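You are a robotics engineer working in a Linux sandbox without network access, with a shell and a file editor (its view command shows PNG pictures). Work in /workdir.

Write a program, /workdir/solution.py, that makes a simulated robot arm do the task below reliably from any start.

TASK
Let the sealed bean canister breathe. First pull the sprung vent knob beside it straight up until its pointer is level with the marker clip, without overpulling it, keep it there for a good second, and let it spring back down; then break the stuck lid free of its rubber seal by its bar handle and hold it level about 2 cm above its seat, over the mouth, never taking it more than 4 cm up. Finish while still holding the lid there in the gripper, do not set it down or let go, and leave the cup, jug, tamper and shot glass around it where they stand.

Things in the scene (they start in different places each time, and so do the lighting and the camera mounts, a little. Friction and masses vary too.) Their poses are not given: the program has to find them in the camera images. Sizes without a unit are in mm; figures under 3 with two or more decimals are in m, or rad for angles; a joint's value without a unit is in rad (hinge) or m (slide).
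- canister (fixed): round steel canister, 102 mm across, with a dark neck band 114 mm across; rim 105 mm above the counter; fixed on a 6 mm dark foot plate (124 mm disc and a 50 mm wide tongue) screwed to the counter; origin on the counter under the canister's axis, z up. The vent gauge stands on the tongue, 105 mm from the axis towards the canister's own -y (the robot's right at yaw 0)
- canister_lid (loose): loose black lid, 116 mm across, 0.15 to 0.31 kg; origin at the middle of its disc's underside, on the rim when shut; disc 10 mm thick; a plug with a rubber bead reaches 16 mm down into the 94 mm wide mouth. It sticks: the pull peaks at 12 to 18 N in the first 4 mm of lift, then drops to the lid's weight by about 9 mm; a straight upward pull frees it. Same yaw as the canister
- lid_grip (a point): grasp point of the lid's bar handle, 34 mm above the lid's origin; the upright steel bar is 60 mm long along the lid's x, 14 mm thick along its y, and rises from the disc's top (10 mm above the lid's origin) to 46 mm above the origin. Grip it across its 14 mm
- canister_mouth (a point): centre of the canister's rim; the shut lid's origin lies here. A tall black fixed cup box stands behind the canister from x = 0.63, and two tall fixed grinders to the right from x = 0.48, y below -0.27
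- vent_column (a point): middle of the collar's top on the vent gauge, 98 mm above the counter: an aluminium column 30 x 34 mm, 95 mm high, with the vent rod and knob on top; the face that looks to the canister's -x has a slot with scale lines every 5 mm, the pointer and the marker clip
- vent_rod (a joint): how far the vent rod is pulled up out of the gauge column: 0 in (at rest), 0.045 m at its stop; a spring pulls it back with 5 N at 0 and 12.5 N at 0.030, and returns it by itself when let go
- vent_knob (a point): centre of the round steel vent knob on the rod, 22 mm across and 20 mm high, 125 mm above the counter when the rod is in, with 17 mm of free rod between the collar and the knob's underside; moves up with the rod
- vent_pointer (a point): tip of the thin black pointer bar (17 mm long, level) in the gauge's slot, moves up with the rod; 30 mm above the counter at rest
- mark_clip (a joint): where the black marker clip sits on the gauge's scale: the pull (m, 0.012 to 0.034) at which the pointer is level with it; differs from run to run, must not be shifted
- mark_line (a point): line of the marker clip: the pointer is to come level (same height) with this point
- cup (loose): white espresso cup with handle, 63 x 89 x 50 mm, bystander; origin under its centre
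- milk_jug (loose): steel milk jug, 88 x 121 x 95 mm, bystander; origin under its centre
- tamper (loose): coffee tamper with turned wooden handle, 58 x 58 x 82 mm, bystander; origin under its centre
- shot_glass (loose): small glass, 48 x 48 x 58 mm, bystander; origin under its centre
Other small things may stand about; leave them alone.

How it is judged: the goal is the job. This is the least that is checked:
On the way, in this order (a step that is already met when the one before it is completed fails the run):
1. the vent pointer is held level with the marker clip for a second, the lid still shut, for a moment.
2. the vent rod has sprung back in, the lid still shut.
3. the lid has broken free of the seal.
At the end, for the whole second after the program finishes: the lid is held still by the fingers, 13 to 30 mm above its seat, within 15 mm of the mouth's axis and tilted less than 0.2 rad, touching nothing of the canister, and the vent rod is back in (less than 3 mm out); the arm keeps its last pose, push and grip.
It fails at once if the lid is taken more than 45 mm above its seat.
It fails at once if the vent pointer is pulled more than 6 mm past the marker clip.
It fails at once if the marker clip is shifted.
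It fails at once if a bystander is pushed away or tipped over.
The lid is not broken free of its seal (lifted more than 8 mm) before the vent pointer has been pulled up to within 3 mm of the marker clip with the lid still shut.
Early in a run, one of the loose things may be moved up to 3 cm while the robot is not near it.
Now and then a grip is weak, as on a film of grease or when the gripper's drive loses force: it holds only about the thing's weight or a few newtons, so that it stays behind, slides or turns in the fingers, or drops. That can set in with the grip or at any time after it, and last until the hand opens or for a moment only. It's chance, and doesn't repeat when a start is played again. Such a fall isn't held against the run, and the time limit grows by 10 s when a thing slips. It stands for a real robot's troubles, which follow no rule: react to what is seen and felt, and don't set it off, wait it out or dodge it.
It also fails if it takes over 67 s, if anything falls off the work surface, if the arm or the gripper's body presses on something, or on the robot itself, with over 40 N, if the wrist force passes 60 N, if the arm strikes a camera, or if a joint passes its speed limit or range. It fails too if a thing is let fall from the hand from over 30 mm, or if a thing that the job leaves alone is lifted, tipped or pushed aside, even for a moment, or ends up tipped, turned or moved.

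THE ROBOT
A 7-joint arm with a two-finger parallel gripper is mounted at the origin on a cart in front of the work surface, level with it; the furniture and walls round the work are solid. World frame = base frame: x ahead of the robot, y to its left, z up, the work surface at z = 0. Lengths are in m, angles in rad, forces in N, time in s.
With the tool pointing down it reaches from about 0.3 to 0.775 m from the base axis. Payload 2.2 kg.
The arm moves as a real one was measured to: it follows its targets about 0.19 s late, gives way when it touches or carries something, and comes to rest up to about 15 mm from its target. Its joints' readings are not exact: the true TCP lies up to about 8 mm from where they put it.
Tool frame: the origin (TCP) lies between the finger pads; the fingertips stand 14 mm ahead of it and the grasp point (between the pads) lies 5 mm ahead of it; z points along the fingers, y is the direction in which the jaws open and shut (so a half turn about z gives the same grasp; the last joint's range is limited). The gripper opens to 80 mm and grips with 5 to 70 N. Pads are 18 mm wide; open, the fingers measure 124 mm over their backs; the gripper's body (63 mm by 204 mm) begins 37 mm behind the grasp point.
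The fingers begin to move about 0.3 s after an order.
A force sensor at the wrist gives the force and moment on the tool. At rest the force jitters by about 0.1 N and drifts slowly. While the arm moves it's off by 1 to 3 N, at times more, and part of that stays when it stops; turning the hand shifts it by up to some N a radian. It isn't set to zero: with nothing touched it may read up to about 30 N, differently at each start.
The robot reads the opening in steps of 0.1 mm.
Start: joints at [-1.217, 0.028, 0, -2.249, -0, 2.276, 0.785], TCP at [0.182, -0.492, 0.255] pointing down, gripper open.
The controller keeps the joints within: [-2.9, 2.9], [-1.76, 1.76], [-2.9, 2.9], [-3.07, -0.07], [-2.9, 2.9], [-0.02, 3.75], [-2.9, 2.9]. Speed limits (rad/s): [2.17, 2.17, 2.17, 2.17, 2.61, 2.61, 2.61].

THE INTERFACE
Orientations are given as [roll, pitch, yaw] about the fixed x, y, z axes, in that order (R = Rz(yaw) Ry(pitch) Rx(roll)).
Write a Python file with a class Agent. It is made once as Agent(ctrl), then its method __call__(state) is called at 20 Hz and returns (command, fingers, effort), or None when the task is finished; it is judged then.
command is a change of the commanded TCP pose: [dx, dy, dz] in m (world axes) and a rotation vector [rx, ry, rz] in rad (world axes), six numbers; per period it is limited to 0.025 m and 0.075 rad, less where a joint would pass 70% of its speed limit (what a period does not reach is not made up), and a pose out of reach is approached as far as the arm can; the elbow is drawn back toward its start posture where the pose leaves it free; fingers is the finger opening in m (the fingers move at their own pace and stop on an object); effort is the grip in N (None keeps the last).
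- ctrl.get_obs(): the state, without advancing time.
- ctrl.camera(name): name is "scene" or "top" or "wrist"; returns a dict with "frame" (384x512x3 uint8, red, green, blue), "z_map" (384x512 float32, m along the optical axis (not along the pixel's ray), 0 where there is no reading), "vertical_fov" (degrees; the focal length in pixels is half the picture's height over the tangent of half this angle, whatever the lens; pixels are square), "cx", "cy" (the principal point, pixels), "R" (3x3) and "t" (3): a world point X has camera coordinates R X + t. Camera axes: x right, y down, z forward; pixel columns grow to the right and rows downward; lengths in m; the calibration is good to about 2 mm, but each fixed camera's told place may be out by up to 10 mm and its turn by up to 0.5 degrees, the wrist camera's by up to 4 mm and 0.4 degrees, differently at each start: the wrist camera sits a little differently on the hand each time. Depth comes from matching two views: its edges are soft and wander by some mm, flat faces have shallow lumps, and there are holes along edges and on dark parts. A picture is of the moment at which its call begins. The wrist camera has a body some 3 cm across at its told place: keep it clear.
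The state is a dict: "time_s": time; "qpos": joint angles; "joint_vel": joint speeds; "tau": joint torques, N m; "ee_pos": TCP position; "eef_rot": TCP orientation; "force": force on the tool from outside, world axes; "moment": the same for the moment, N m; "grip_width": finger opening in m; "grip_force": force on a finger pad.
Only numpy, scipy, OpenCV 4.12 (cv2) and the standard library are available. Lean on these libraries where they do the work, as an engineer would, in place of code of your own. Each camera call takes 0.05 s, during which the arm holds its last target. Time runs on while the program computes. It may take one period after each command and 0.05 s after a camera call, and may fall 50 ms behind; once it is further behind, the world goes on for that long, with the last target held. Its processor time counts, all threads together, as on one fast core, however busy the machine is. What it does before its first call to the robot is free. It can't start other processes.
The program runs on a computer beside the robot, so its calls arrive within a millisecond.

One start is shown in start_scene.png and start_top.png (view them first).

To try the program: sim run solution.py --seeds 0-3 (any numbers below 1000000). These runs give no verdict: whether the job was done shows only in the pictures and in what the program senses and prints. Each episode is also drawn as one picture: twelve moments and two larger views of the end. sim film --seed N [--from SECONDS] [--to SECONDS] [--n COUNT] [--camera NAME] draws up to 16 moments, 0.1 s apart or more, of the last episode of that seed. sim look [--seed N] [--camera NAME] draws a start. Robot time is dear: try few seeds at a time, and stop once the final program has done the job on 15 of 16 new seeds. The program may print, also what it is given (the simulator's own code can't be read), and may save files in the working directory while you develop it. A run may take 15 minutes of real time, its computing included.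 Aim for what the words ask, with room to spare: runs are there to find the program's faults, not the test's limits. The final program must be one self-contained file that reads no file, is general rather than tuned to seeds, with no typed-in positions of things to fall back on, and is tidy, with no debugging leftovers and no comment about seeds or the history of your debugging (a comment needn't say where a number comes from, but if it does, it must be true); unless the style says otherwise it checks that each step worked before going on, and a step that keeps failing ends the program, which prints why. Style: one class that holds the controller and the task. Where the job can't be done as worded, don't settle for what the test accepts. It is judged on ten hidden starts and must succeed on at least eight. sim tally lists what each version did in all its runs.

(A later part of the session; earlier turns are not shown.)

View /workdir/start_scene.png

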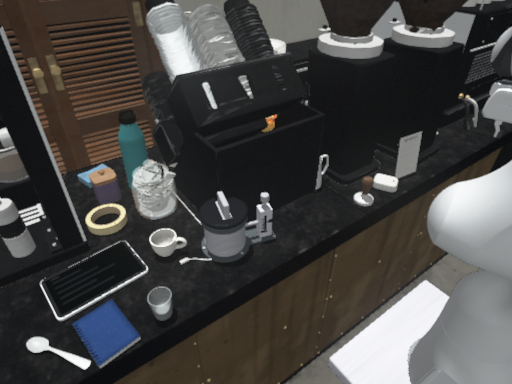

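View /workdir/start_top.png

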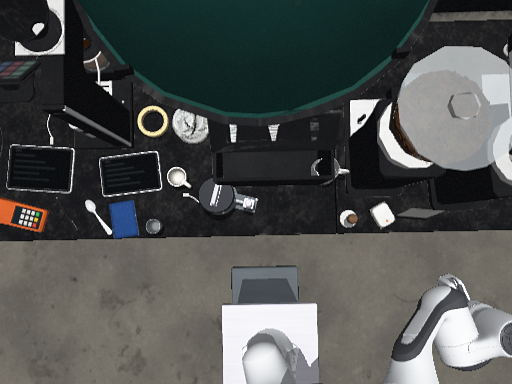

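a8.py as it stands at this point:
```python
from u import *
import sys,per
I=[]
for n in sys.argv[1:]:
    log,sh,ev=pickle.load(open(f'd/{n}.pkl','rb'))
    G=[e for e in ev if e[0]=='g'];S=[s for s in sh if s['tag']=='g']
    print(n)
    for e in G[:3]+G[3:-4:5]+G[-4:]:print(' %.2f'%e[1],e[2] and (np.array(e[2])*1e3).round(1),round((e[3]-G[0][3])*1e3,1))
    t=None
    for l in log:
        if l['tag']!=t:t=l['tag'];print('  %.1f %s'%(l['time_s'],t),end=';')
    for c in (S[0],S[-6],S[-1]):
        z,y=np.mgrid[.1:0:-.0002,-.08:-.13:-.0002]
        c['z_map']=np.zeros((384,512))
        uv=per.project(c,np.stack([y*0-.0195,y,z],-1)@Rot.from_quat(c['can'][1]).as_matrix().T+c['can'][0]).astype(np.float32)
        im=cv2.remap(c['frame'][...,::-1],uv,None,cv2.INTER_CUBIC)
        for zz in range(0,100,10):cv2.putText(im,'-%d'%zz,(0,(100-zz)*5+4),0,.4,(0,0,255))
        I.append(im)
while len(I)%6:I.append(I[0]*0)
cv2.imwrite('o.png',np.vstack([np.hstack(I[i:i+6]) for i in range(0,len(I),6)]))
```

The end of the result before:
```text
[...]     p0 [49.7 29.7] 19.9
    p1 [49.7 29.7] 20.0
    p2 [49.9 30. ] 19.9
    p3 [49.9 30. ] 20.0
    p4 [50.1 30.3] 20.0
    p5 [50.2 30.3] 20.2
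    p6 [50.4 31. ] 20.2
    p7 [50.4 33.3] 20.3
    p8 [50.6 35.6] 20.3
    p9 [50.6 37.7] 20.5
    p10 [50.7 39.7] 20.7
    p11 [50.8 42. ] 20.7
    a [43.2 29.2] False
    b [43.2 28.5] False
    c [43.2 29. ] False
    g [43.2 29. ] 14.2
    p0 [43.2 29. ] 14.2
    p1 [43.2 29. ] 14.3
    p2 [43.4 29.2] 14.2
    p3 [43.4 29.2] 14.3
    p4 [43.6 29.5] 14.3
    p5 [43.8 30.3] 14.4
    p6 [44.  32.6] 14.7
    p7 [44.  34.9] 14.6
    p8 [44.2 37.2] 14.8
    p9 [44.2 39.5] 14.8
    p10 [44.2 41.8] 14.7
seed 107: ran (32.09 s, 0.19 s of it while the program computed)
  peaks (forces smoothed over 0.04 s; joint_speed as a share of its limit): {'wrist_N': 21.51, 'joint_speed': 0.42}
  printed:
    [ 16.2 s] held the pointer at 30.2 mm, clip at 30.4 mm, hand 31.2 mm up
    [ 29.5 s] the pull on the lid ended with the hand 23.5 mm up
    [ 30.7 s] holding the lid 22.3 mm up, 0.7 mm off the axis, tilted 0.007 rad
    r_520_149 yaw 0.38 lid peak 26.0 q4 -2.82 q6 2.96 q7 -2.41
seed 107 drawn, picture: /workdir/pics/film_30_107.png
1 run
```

```bash
cd /workdir; python3 a8.py r_520_149 >/dev/null; sim run solution.py --seeds 200-203; sim run solution.py --seeds 204-207
```

View /workdir/o.png

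```text
seed 200: ran (28.31 s, 0.31 s of it while the program computed)
  peaks (forces smoothed over 0.04 s; joint_speed as a share of its limit): {'wrist_N': 20.54, 'joint_speed': 0.42}
  printed:
    [ 14.2 s] held the pointer at 13.4 mm, clip at 13.6 mm, hand 14.3 mm up
    [ 26.2 s] the pull on the lid ended with the hand 21.6 mm up
    [ 27.0 s] holding the lid 21.3 mm up, 1.5 mm off the axis, tilted 0.005 rad
seed 201: ran (31.13 s, 0.28 s of it while the program computed)
  peaks (forces smoothed over 0.04 s; joint_speed as a share of its limit): {'wrist_N': 20.11, 'joint_speed': 0.42}
  printed:
    [ 16.5 s] held the pointer at 31.0 mm, clip at 31.4 mm, hand 32.5 mm up
    [ 29.0 s] the pull on the lid ended with the hand 22.3 mm up
    [ 29.8 s] holding the lid 22.2 mm up, 1.8 mm off the axis, tilted 0.011 rad
seed 202: ran (32.34 s, 0.24 s of it while the program computed)
  peaks (forces smoothed over 0.04 s; joint_speed as a share of its limit): {'wrist_N': 18.04, 'joint_speed': 0.42}
  printed:
    [ 16.9 s] held the pointer at 31.1 mm, clip at 31.2 mm, hand 32.4 mm up
    [ 29.7 s] the pull on the lid ended with the hand 21.4 mm up
    [ 31.0 s] holding the lid 20.4 mm up, 1.7 mm off the axis, tilted 0.011 rad
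seed 203: ran (40.57 s, 0.27 s of it while the program computed)
  peaks (forces smoothed over 0.04 s; joint_speed as a share of its limit): {'wrist_N': 19.29, 'joint_speed': 0.42}
  printed:
    [ 15.6 s] held the pointer at 31.7 mm, clip at 31.8 mm, hand 32.7 mm up
    [ 25.8 s] the pull on the lid ended with the hand 9.2 mm up
    [ 28.4 s] lifting the lid: the lid slipped
    [ 36.9 s] the pull on the lid ended with the hand 20.2 mm up
    [ 39.2 s] holding the lid 21.2 mm up, 2.1 mm off the axis, tilted 0.003 rad
seed 200 drawn, picture: /workdir/pics/film_34_200.png
seed 201 drawn, picture: /workdir/pics/film_34_201.png
seed 202 drawn, picture: /workdir/pics/film_34_202.png
seed 203 drawn, picture: /workdir/pics/film_34_203.png
4 run
seed 204: ran (30.13 s, 0.23 s of it while the program computed)
  peaks (forces smoothed over 0.04 s; joint_speed as a share of its limit): {'wrist_N': 22.83, 'joint_speed': 0.41}
  printed:
    [ 15.3 s] held the pointer at 20.9 mm, clip at 21.0 mm, hand 21.8 mm up
    [ 28.0 s] the pull on the lid ended with the hand 22.9 mm up
    [ 28.8 s] holding the lid 22.6 mm up, 2.7 mm off the axis, tilted 0.009 rad
seed 205: ran (32.34 s, 0.29 s of it while the program computed)
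  peaks (forces smoothed over 0.04 s; joint_speed as a share of its limit): {'wrist_N': 20.06, 'joint_speed': 0.42}
  printed:
    [ 16.9 s] held the pointer at 31.7 mm, clip at 31.8 mm, hand 33.0 mm up
    [ 30.0 s] the pull on the lid ended with the hand 23.0 mm up
    [ 31.0 s] holding the lid 22.6 mm up, 1.6 mm off the axis, tilted 0.012 rad
seed 206: ran (30.27 s, 0.22 s of it while the program computed)
  peaks (forces smoothed over 0.04 s; joint_speed as a share of its limit): {'wrist_N': 20.31, 'joint_speed': 0.42}
  printed:
    [ 15.5 s] held the pointer at 26.0 mm, clip at 26.1 mm, hand 27.0 mm up
    [ 28.1 s] the pull on the lid ended with the hand 21.9 mm up
    [ 28.9 s] holding the lid 21.8 mm up, 2.7 mm off the axis, tilted 0.014 rad
seed 207: ran (31.39 s, 0.29 s of it while the program computed)
  peaks (forces smoothed over 0.04 s; joint_speed as a share of its limit): {'wrist_N': 18.18, 'joint_speed': 0.41}
  printed:
    [ 15.4 s] held the pointer at 28.5 mm, clip at 28.5 mm, hand 29.3 mm up
    [ 27.7 s] the pull on the lid ended with the hand 18.7 mm up
    [ 30.0 s] holding the lid 21.4 mm up, 0.3 mm off the axis, tilted 0.001 rad
seed 204 drawn, picture: /workdir/pics/film_38_204.png
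seed 205 drawn, picture: /workdir/pics/film_38_205.png
seed 206 drawn, picture: /workdir/pics/film_38_206.png
seed 207 drawn, picture: /workdir/pics/film_38_207.png
4 run
```

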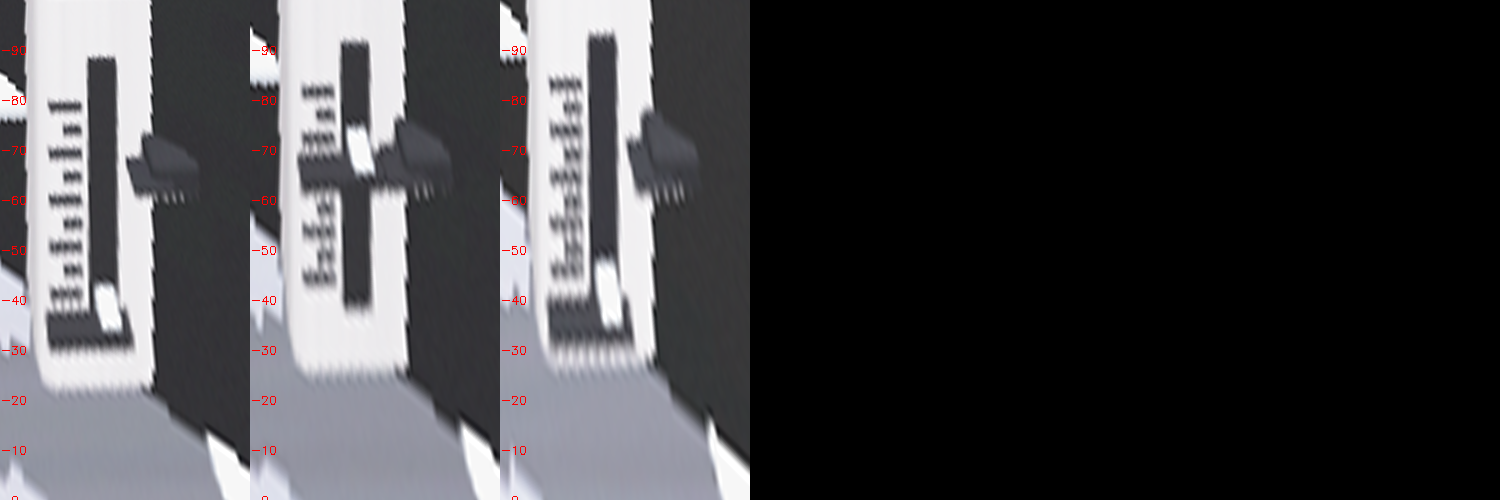

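```bash
cd /workdir; sim film --seed 203 --from 24 --to 40 --n 16 --camera wrist; sim run solution.py --seeds 208-211; sim run solution.py --seeds 212-215
```

View /workdir/pics/film_34_203.png

```text
picture: /workdir/pics/part_2_203.png
seed 208: ran (29.93 s, 0.38 s of it while the program computed)
  peaks (forces smoothed over 0.04 s; joint_speed as a share of its limit): {'wrist_N': 21.33, 'joint_speed': 0.41}
  printed:
    [ 15.0 s] held the pointer at 17.6 mm, clip at 17.6 mm, hand 18.4 mm up
    [ 27.6 s] the pull on the lid ended with the hand 23.2 mm up
    [ 28.6 s] holding the lid 22.8 mm up, 1.6 mm off the axis, tilted 0.008 rad
seed 209: ran (29.43 s, 0.28 s of it while the program computed)
  peaks (forces smoothed over 0.04 s; joint_speed as a share of its limit): {'wrist_N': 18.89, 'joint_speed': 0.42}
  printed:
    [ 13.9 s] held the pointer at 15.1 mm, clip at 15.1 mm, hand 15.4 mm up
    [ 25.7 s] the pull on the lid ended with the hand 19.5 mm up
    [ 28.1 s] holding the lid 21.3 mm up, 0.2 mm off the axis, tilted 0.002 rad
seed 210: ran (30.36 s, 0.26 s of it while the program computed)
  peaks (forces smoothed over 0.04 s; joint_speed as a share of its limit): {'wrist_N': 22.26, 'joint_speed': 0.41}
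  printed:
    [ 15.5 s] held the pointer at 19.3 mm, clip at 19.3 mm, hand 19.8 mm up
    [ 28.2 s] the pull on the lid ended with the hand 22.5 mm up
    [ 29.0 s] holding the lid 22.3 mm up, 1.9 mm off the axis, tilted 0.010 rad
seed 211: ran (30.09 s, 0.24 s of it while the program computed)
  peaks (forces smoothed over 0.04 s; joint_speed as a share of its limit): {'wrist_N': 22.25, 'joint_speed': 0.42}
  printed:
    [ 15.2 s] held the pointer at 19.3 mm, clip at 19.4 mm, hand 19.9 mm up
    [ 28.0 s] the pull on the lid ended with the hand 21.8 mm up
    [ 28.7 s] holding the lid 21.5 mm up, 1.0 mm off the axis, tilted 0.006 rad
seed 208 drawn, picture: /workdir/pics/film_42_208.png
seed 209 drawn, picture: /workdir/pics/film_42_209.png
seed 210 drawn, picture: /workdir/pics/film_42_210.png
seed 211 drawn, picture: /workdir/pics/film_42_211.png
4 run
seed 212: ran (30.54 s, 0.24 s of it while the program computed)
  peaks (forces smoothed over 0.04 s; joint_speed as a share of its limit): {'wrist_N': 20.43, 'joint_speed': 0.42}
  printed:
    [ 15.4 s] held the pointer at 25.7 mm, clip at 25.7 mm, hand 27.3 mm up
    [ 28.2 s] the pull on the lid ended with the hand 23.1 mm up
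    [ 29.2 s] holding the lid 22.7 mm up, 2.9 mm off the axis, tilted 0.014 rad
seed 213: ran (29.49 s, 0.24 s of it while the program computed)
  peaks (forces smoothed over 0.04 s; joint_speed as a share of its limit): {'wrist_N': 24.64, 'joint_speed': 0.42}
  printed:
    [ 14.9 s] held the pointer at 19.5 mm, clip at 19.5 mm, hand 20.1 mm up
    [ 27.3 s] the pull on the lid ended with the hand 21.3 mm up
    [ 28.1 s] holding the lid 21.0 mm up, 1.2 mm off the axis, tilted 0.008 rad
seed 214: ran (30.17 s, 0.22 s of it while the program computed)
  peaks (forces smoothed over 0.04 s; joint_speed as a share of its limit): {'wrist_N': 19.35, 'joint_speed': 0.42}
  printed:
    [ 14.8 s] held the pointer at 21.8 mm, clip at 22.0 mm, hand 23.0 mm up
    [ 27.6 s] the pull on the lid ended with the hand 20.6 mm up
    [ 28.8 s] holding the lid 19.9 mm up, 2.4 mm off the axis, tilted 0.010 rad
seed 215: ran (33.57 s, 0.27 s of it while the program computed)
  peaks (forces smoothed over 0.04 s; joint_speed as a share of its limit): {'wrist_N': 16.17, 'joint_speed': 0.42}
  printed:
    [ 17.1 s] held the pointer at 31.9 mm, clip at 31.8 mm, hand 33.3 mm up
    [ 29.9 s] the pull on the lid ended with the hand 19.7 mm up
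    [ 32.2 s] holding the lid 21.2 mm up, 0.3 mm off the axis, tilted 0.003 rad
seed 212 drawn, picture: /workdir/pics/film_46_212.png
seed 213 drawn, picture: /workdir/pics/film_46_213.png
seed 214 drawn, picture: /workdir/pics/film_46_214.png
seed 215 drawn, picture: /workdir/pics/film_46_215.png
4 run
```

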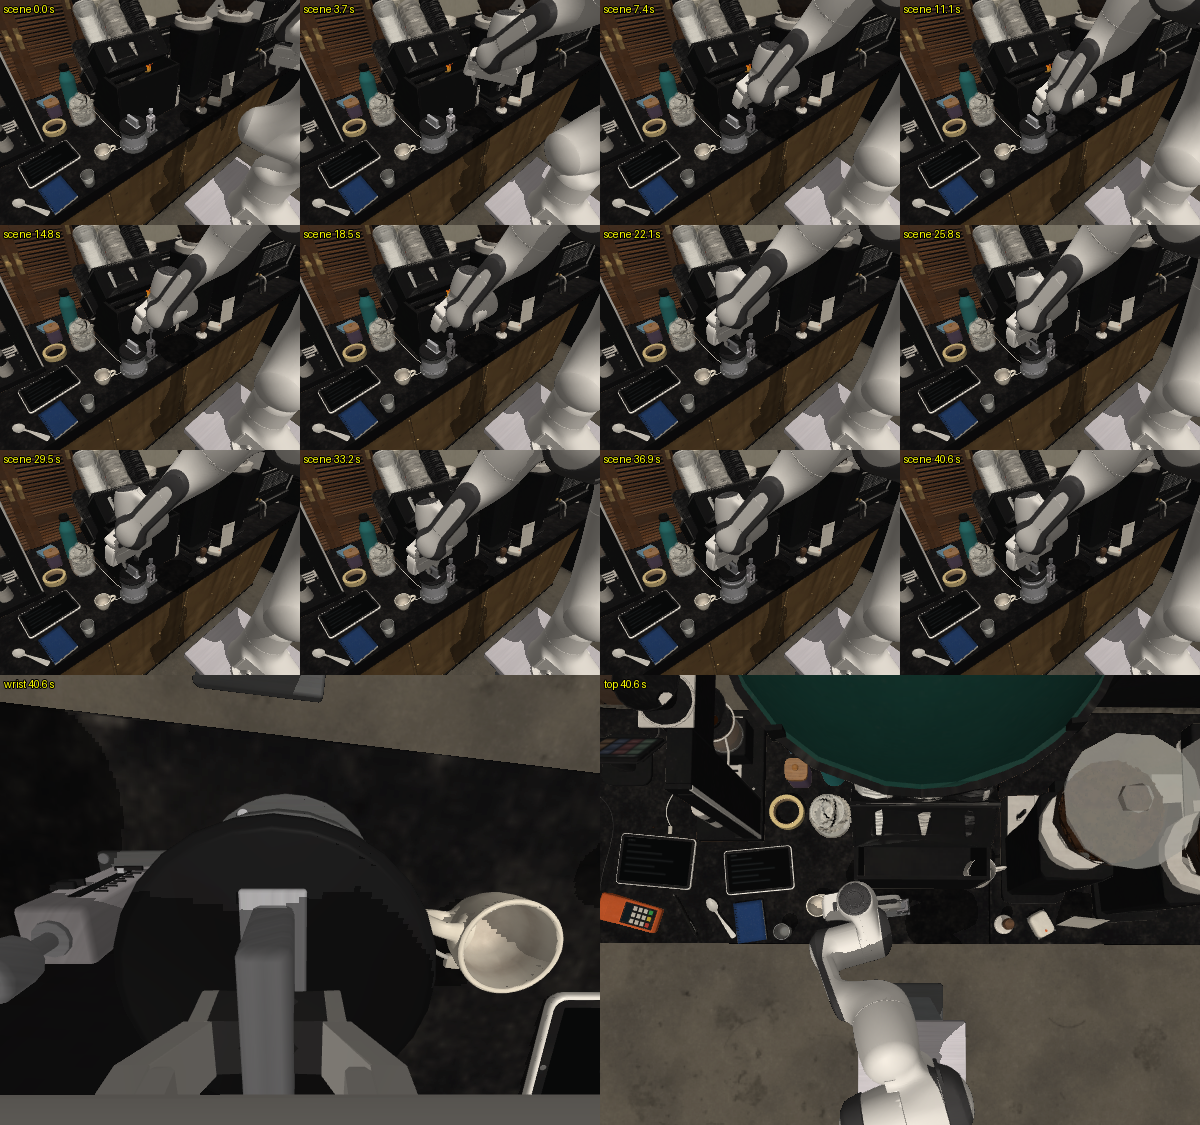

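```bash
cd /workdir; python3 -c "
import cv2,glob,numpy as np
T=[]
for s in range(200,216):
    i=cv2.imread(glob.glob(f'pics/film_*_{s}.png')[0])
    t=np.hstack([i[80:200,70:230],i[530:650,970:1130]])
    t=cv2.resize(np.uint8((t/255.)**.6*255),None,fx=1.5,fy=1.5,interpolation=cv2.INTER_CUBIC);cv2.putText(t,str(s),(2,14),0,.5,(0,255,255));T.append(t)
cv2.imwrite('o.png',np.vstack([np.hstack(T[k:k+4]) for k in range(0,16,4)]))"; sim tally; grep -niE "seed|debug|open\(|pickle|TODO" solution.py; sed -n 1,250p solution.py
```

View /workdir/o.png

```text
version 1, cap.py: 8 runs, on seeds 0-7; peak wrist force 0 N, highest fall 0 mm, largest shift of a thing to be left alone 0 mm
version 2, e1.py: 2 runs, on seeds 11,41; peak wrist force 0 N, highest fall 0 mm, largest shift of a thing to be left alone 0 mm
version 3, e2.py: 2 runs, on seeds 11,41; peak wrist force 20 N, highest fall 0 mm, largest shift of a thing to be left alone 0 mm
version 4, e3.py: 1 runs, on seeds 27; peak wrist force 20 N, highest fall 0 mm, largest shift of a thing to be left alone 0 mm
version 5, t.py: 4 runs, on seeds 0,11,27,41; peak wrist force 22 N, highest fall 0 mm, largest shift of a thing to be left alone 0 mm
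version 6, t1.py: 2 runs, on seeds 27,41; peak wrist force 23 N, highest fall 4 mm, largest shift of a thing to be left alone 0 mm
version 7, t2.py: 2 runs, on seeds 1-2; peak wrist force 22 N, highest fall 3 mm, largest shift of a thing to be left alone 0 mm
version 8, solution.py: 8 runs, on seeds 100-107; peak wrist force 21 N, highest fall 0 mm, largest shift of a thing to be left alone 0 mm
version 9, t.py: 1 runs, on seeds 107; peak wrist force 22 N, highest fall 0 mm, largest shift of a thing to be left alone 0 mm
version 10, solution.py as it stands: 16 runs, on seeds 200-215; peak wrist force 25 N, highest fall 0 mm, largest shift of a thing to be left alone 0 mm
"""Vent the bean canister, then break its lid free and hold it 2 cm over the mouth.

The task is a generator that yields one command per control period. Lengths are in m.
A pose is a pair (position, Rotation). The wrist camera does all the fine measuring, so
poses are in the frame the joint readings give, and the readings' offsets mostly cancel.
"""
import cv2
import numpy as np
from scipy.ndimage import map_coordinates
from scipy.optimize import least_squares
from scipy.spatial.transform import Rotation

PERIOD = 0.05
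ATTEMPTS = 4
UP = np.array([0.0, 0.0, 1.0])

# Hand, in the tool frame.
GRASP_POINT = np.array([0.0, 0.0, 0.005])
PAD_SIDE, PAD_BACK = 0.009, -0.004
OPENING, EFFORT = 0.044, 60.0
SWING_RADIUS = 0.42        # keeps the turning hand clear of the grinders
KNOB_TILT = 0.3            # lets the wrist camera see the gauge's face during the pull
MAX_WRIST_TURN = 0.48      # what the last joint has left with the camera on the robot's side
BUMP_FORCE = 10.0

# Canister and gauge, in the canister's frame.
SEAT = np.array([0.0, 0.0, 0.105])
GAUGE_Y, FACE_X = -0.105, -0.015
KNOB_GRIP, KNOB_WIDTH = np.array([0.0, GAUGE_Y, 0.128]), 0.022
SLOT_Y = 0.0026            # from the middle of the face
PROUD = 0.0045             # the pointer and the clip's nose stand this far off the face
POINTER_REST = 0.029       # height of the pointer's lower edge
STUB_TOP = 0.0022          # the bright stub that carries the pointer ends this far above that edge
MARK_RANGE = (0.012, 0.034)
HOLD_TIME = 1.6

# Lid, in its own frame.
BAR_GRIP, BAR_WIDTH = np.array([0.0, 0.0, 0.032]), 0.014
LID_HEIGHT = 0.0215


class Agent:
    def __init__(self, ctrl):
        self.ctrl = ctrl
        self.state = ctrl.get_obs()
        self.target_pos, self.target_rot = self.tcp()
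        self.opening = self.state["grip_width"]
        self.mount_error = np.zeros(3)
        self.canister = None
        self.mark = None
        self.seat = None
        self.steps = self.task()

    def __call__(self, state):
        self.state = state
        try:
            return next(self.steps, None)
        except RuntimeError as error:
            self.say(f"giving up: {error}")
            return None

    def say(self, text):
        print(f"[{self.state['time_s']:5.1f} s] {text}")

    # ------------------------------------------------------------------ task

    def task(self):
        yield from self.insist("finding the canister", self.survey)
        yield from self.swing_in()
        self.opening = OPENING
        yield from self.insist("venting", self.vent)
        yield from self.insist("letting the vent rod back in", self.check_rod_in)
        yield from self.insist("lifting the lid", self.open_lid)

    def insist(self, name, step):
        """Repeat a step, which returns None on success and otherwise what went wrong."""
        for _ in range(ATTEMPTS):
            trouble = yield from step()
            if trouble is None:
                return
            self.say(f"{name}: {trouble}")
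        raise RuntimeError(f"{name} failed {ATTEMPTS} times")

    def survey(self):
        yield self.command()
        mount_error = self.measure_mount_error()
        if mount_error is None:
            return "the finger pads are not where the wrist camera should see them"
        self.mount_error = mount_error
        for camera in ("scene", "top"):
            self.canister = self.search_canister(self.ctrl.camera(camera))
            if self.canister is not None:
                return None
        return "no fixed camera shows it"

    def vent(self):
        trouble = yield from self.reach_knob()
        if trouble is None:
            trouble = yield from self.grip(KNOB_WIDTH)
        if trouble is None:
            trouble = yield from self.pull_to_mark()
        yield from self.let_go()
        return trouble

    def reach_knob(self):
        for height in (0.035, 0.0):
            if not self.refine_canister():
                return "the wrist camera does not show the canister"
            point = self.place(self.canister, KNOB_GRIP) + height * UP
            rot = self.hand_rotation(self.bearing(point), KNOB_TILT)
            if not (yield from self.reach(point, rot, 0.003 if height else 0.0012)):
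                return "the hand did not get to the knob"
        return None

    def pull_to_mark(self):
        """Pull until the pointer is seen level with the clip, hold, and ease the rod back."""
        self.refine_canister()
        readings = [self.read_gauge() for _ in range(3)]
        if any(reading is None for reading in readings):
            return "the gauge cannot be read"
        clip, pointer = np.median(readings, axis=0)
        mark = self.mark = clip - pointer
        plausible = MARK_RANGE[0] - 0.003 < mark < MARK_RANGE[1] + 0.003
        if not (plausible and abs(pointer - POINTER_REST) < 0.005):
            return "the gauge's reading makes no sense"
        start_z = self.state["ee_pos"][2]
        deadline = self.state["time_s"] + 12.0
        level_since = None
        while True:
            reading = self.read_gauge()
            if reading is None:
                return "lost sight of the gauge"
            now, rise = self.state["time_s"], self.state["ee_pos"][2] - start_z
            gap = reading[0] - reading[1]
            # Pulling on only while hand and pointer agree also bounds any overpull.
            if abs(rise - (mark - gap)) > 0.0035 or not self.holding(KNOB_WIDTH):
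                return "the knob slipped"
            if now > deadline:
                return "the pointer did not settle at the clip"
            if abs(gap) > 0.0015:
                level_since = None
            elif level_since is None and abs(gap) < 0.001:
                level_since = now
            if level_since is not None and now - level_since >= HOLD_TIME:
                break
            yield self.command(np.clip(0.15 * gap, -0.002, 0.002) * UP)
        self.say(f"held the pointer at {(mark - gap) * 1e3:.1f} mm, clip at {mark * 1e3:.1f} mm, "
                 f"hand {rise * 1e3:.1f} mm up")
        while self.state["ee_pos"][2] > start_z + 0.010 and self.target_pos[2] > start_z:
            yield self.command(-0.0015 * UP)
        return None

    def check_rod_in(self):
        yield from self.wait(0.2)
        self.refine_canister()
        reading = self.read_gauge()
        if reading is None or reading[0] - reading[1] < self.mark - 0.0025:
            return "the pointer is not seen at rest"
        return None

    def open_lid(self):
        trouble = yield from self.reach_bar()
        if trouble is None:
            trouble = yield from self.grip(BAR_WIDTH)
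        if trouble is None:
            trouble = yield from self.lift_lid()
        if trouble is not None:
            yield from self.let_go()
        return trouble

    def reach_bar(self):
        """Put the open fingers round the bar, wherever an earlier attempt has left the lid."""
        lid = self.seat or (self.place(self.canister, SEAT), self.canister[1])
        for height in (0.04, 0.0):
            point = self.place(lid, BAR_GRIP) + height * UP
            yaw = min(self.canister[1].as_euler("xyz")[2], self.bearing(point) + MAX_WRIST_TURN)
            rot = self.hand_rotation(yaw, 0.0)
            if not (yield from self.reach(point, rot, 0.003 if height else 0.0012)):
                return "the hand did not get to the bar"
            lid = self.find_lid(lid)
            if lid is None:
                return "the wrist camera does not show the lid"
        if self.seat is None:
            self.seat = lid
        return None

    def lift_lid(self):
        lid = self.find_lid(self.seat)
        if lid is None:
            return "the wrist camera does not show the lid"
        gripped = self.in_hand(lid)
        if not (yield from self.break_seal(LID_HEIGHT - (lid[0] - self.seat[0])[2])):
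            return "the seal does not give"
        return (yield from self.hold_lid(gripped))

    def break_seal(self, travel):
        """Load the seal slowly, and take the load off the moment the hand starts to rise.

        The arm is soft: its target is some 4 cm above the hand when the seal gives, and
        left there it would throw the lid too high.
        """
        start, rest_force = self.state["ee_pos"].copy(), self.state["force"][2]
        yield self.command(start - self.target_pos)
        while self.state["ee_pos"][2] - start[2] < 0.0045:
            lead = self.target_pos[2] - start[2]
            if lead > 0.07 or rest_force - self.state["force"][2] > 35.0:
                yield from self.move(start - self.target_pos, self.target_rot, 0.6)
                return False
            yield self.command((0.001 if lead < 0.02 else 0.0005) * UP)
        while (excess := self.target_pos[2] - (start[2] + travel + 0.004)) > 1e-4:
            yield self.command(-min(excess, 0.024) * UP)
        yield from self.wait(0.4)
        self.say(f"the pull on the lid ended with the hand {(self.state['ee_pos'][2] - start[2]) * 1e3:.1f} mm up")
        return True

    def hold_lid(self, gripped):
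        """Steer the lid, as seen, to its place over the mouth until it stays there."""
        goal = self.seat[0] + LID_HEIGHT * UP
        deadline = self.state["time_s"] + 8.0
        still_since = None
        while True:
            lid = self.find_lid((self.place(self.tcp(), gripped[0]), self.tcp()[1] * gripped[1]))
            if lid is None:
                return "lost sight of the lid"
            now, held = self.state["time_s"], self.in_hand(lid)
            slid = np.linalg.norm((held[0] - gripped[0])[[0, 2]]) > 0.004
            turned = np.linalg.norm(held[1].apply(UP) - gripped[1].apply(UP)) > 0.06
            if slid or turned or not self.holding(BAR_WIDTH) or now > deadline:
                yield from self.lower_lid(lid)
                return "the lid did not settle" if now > deadline else "the lid slipped"
            error, lean = goal - lid[0], np.cross(lid[1].apply(UP), self.seat[1].apply(UP))
            slack = 1.0 if still_since is None else 1.5
            if (abs(error[2]) < 0.0015 * slack and np.linalg.norm(error[:2]) < 0.003 * slack
                    and np.linalg.norm(lean) < 0.04 * slack):
                still_since = now if still_since is None else still_since
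                if now - still_since > 0.7:
                    self.say(f"holding the lid {(LID_HEIGHT - error[2]) * 1e3:.1f} mm up, "
                             f"{np.linalg.norm(error[:2]) * 1e3:.1f} mm off the axis, "
                             f"tilted {np.linalg.norm(lean):.3f} rad")
                    return None
                yield self.command()
                continue
            still_since = None
            step = np.clip(0.12 * error, -0.001, 0.001)
            for _ in range(2):
                # A lid that still sticks must not wind the arm up again.
                lead = self.target_pos[2] - self.state["ee_pos"][2] - error[2]
                step[2] = min(step[2], max(0.014 - lead, -0.002))
                yield self.command(step, Rotation.from_rotvec(0.1 * lean) * self.target_rot)
```

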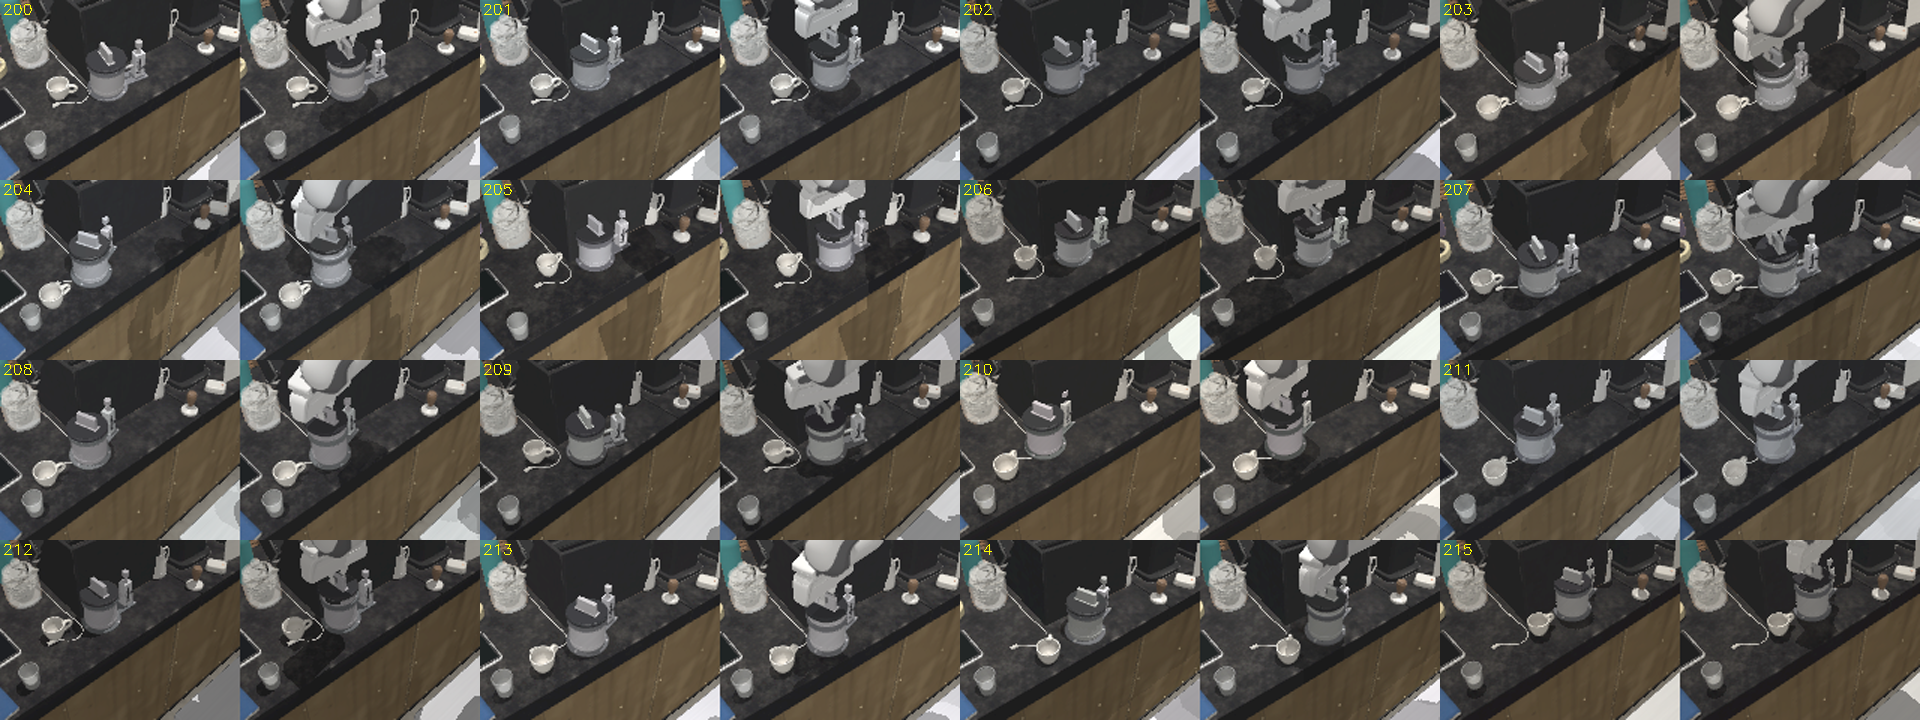

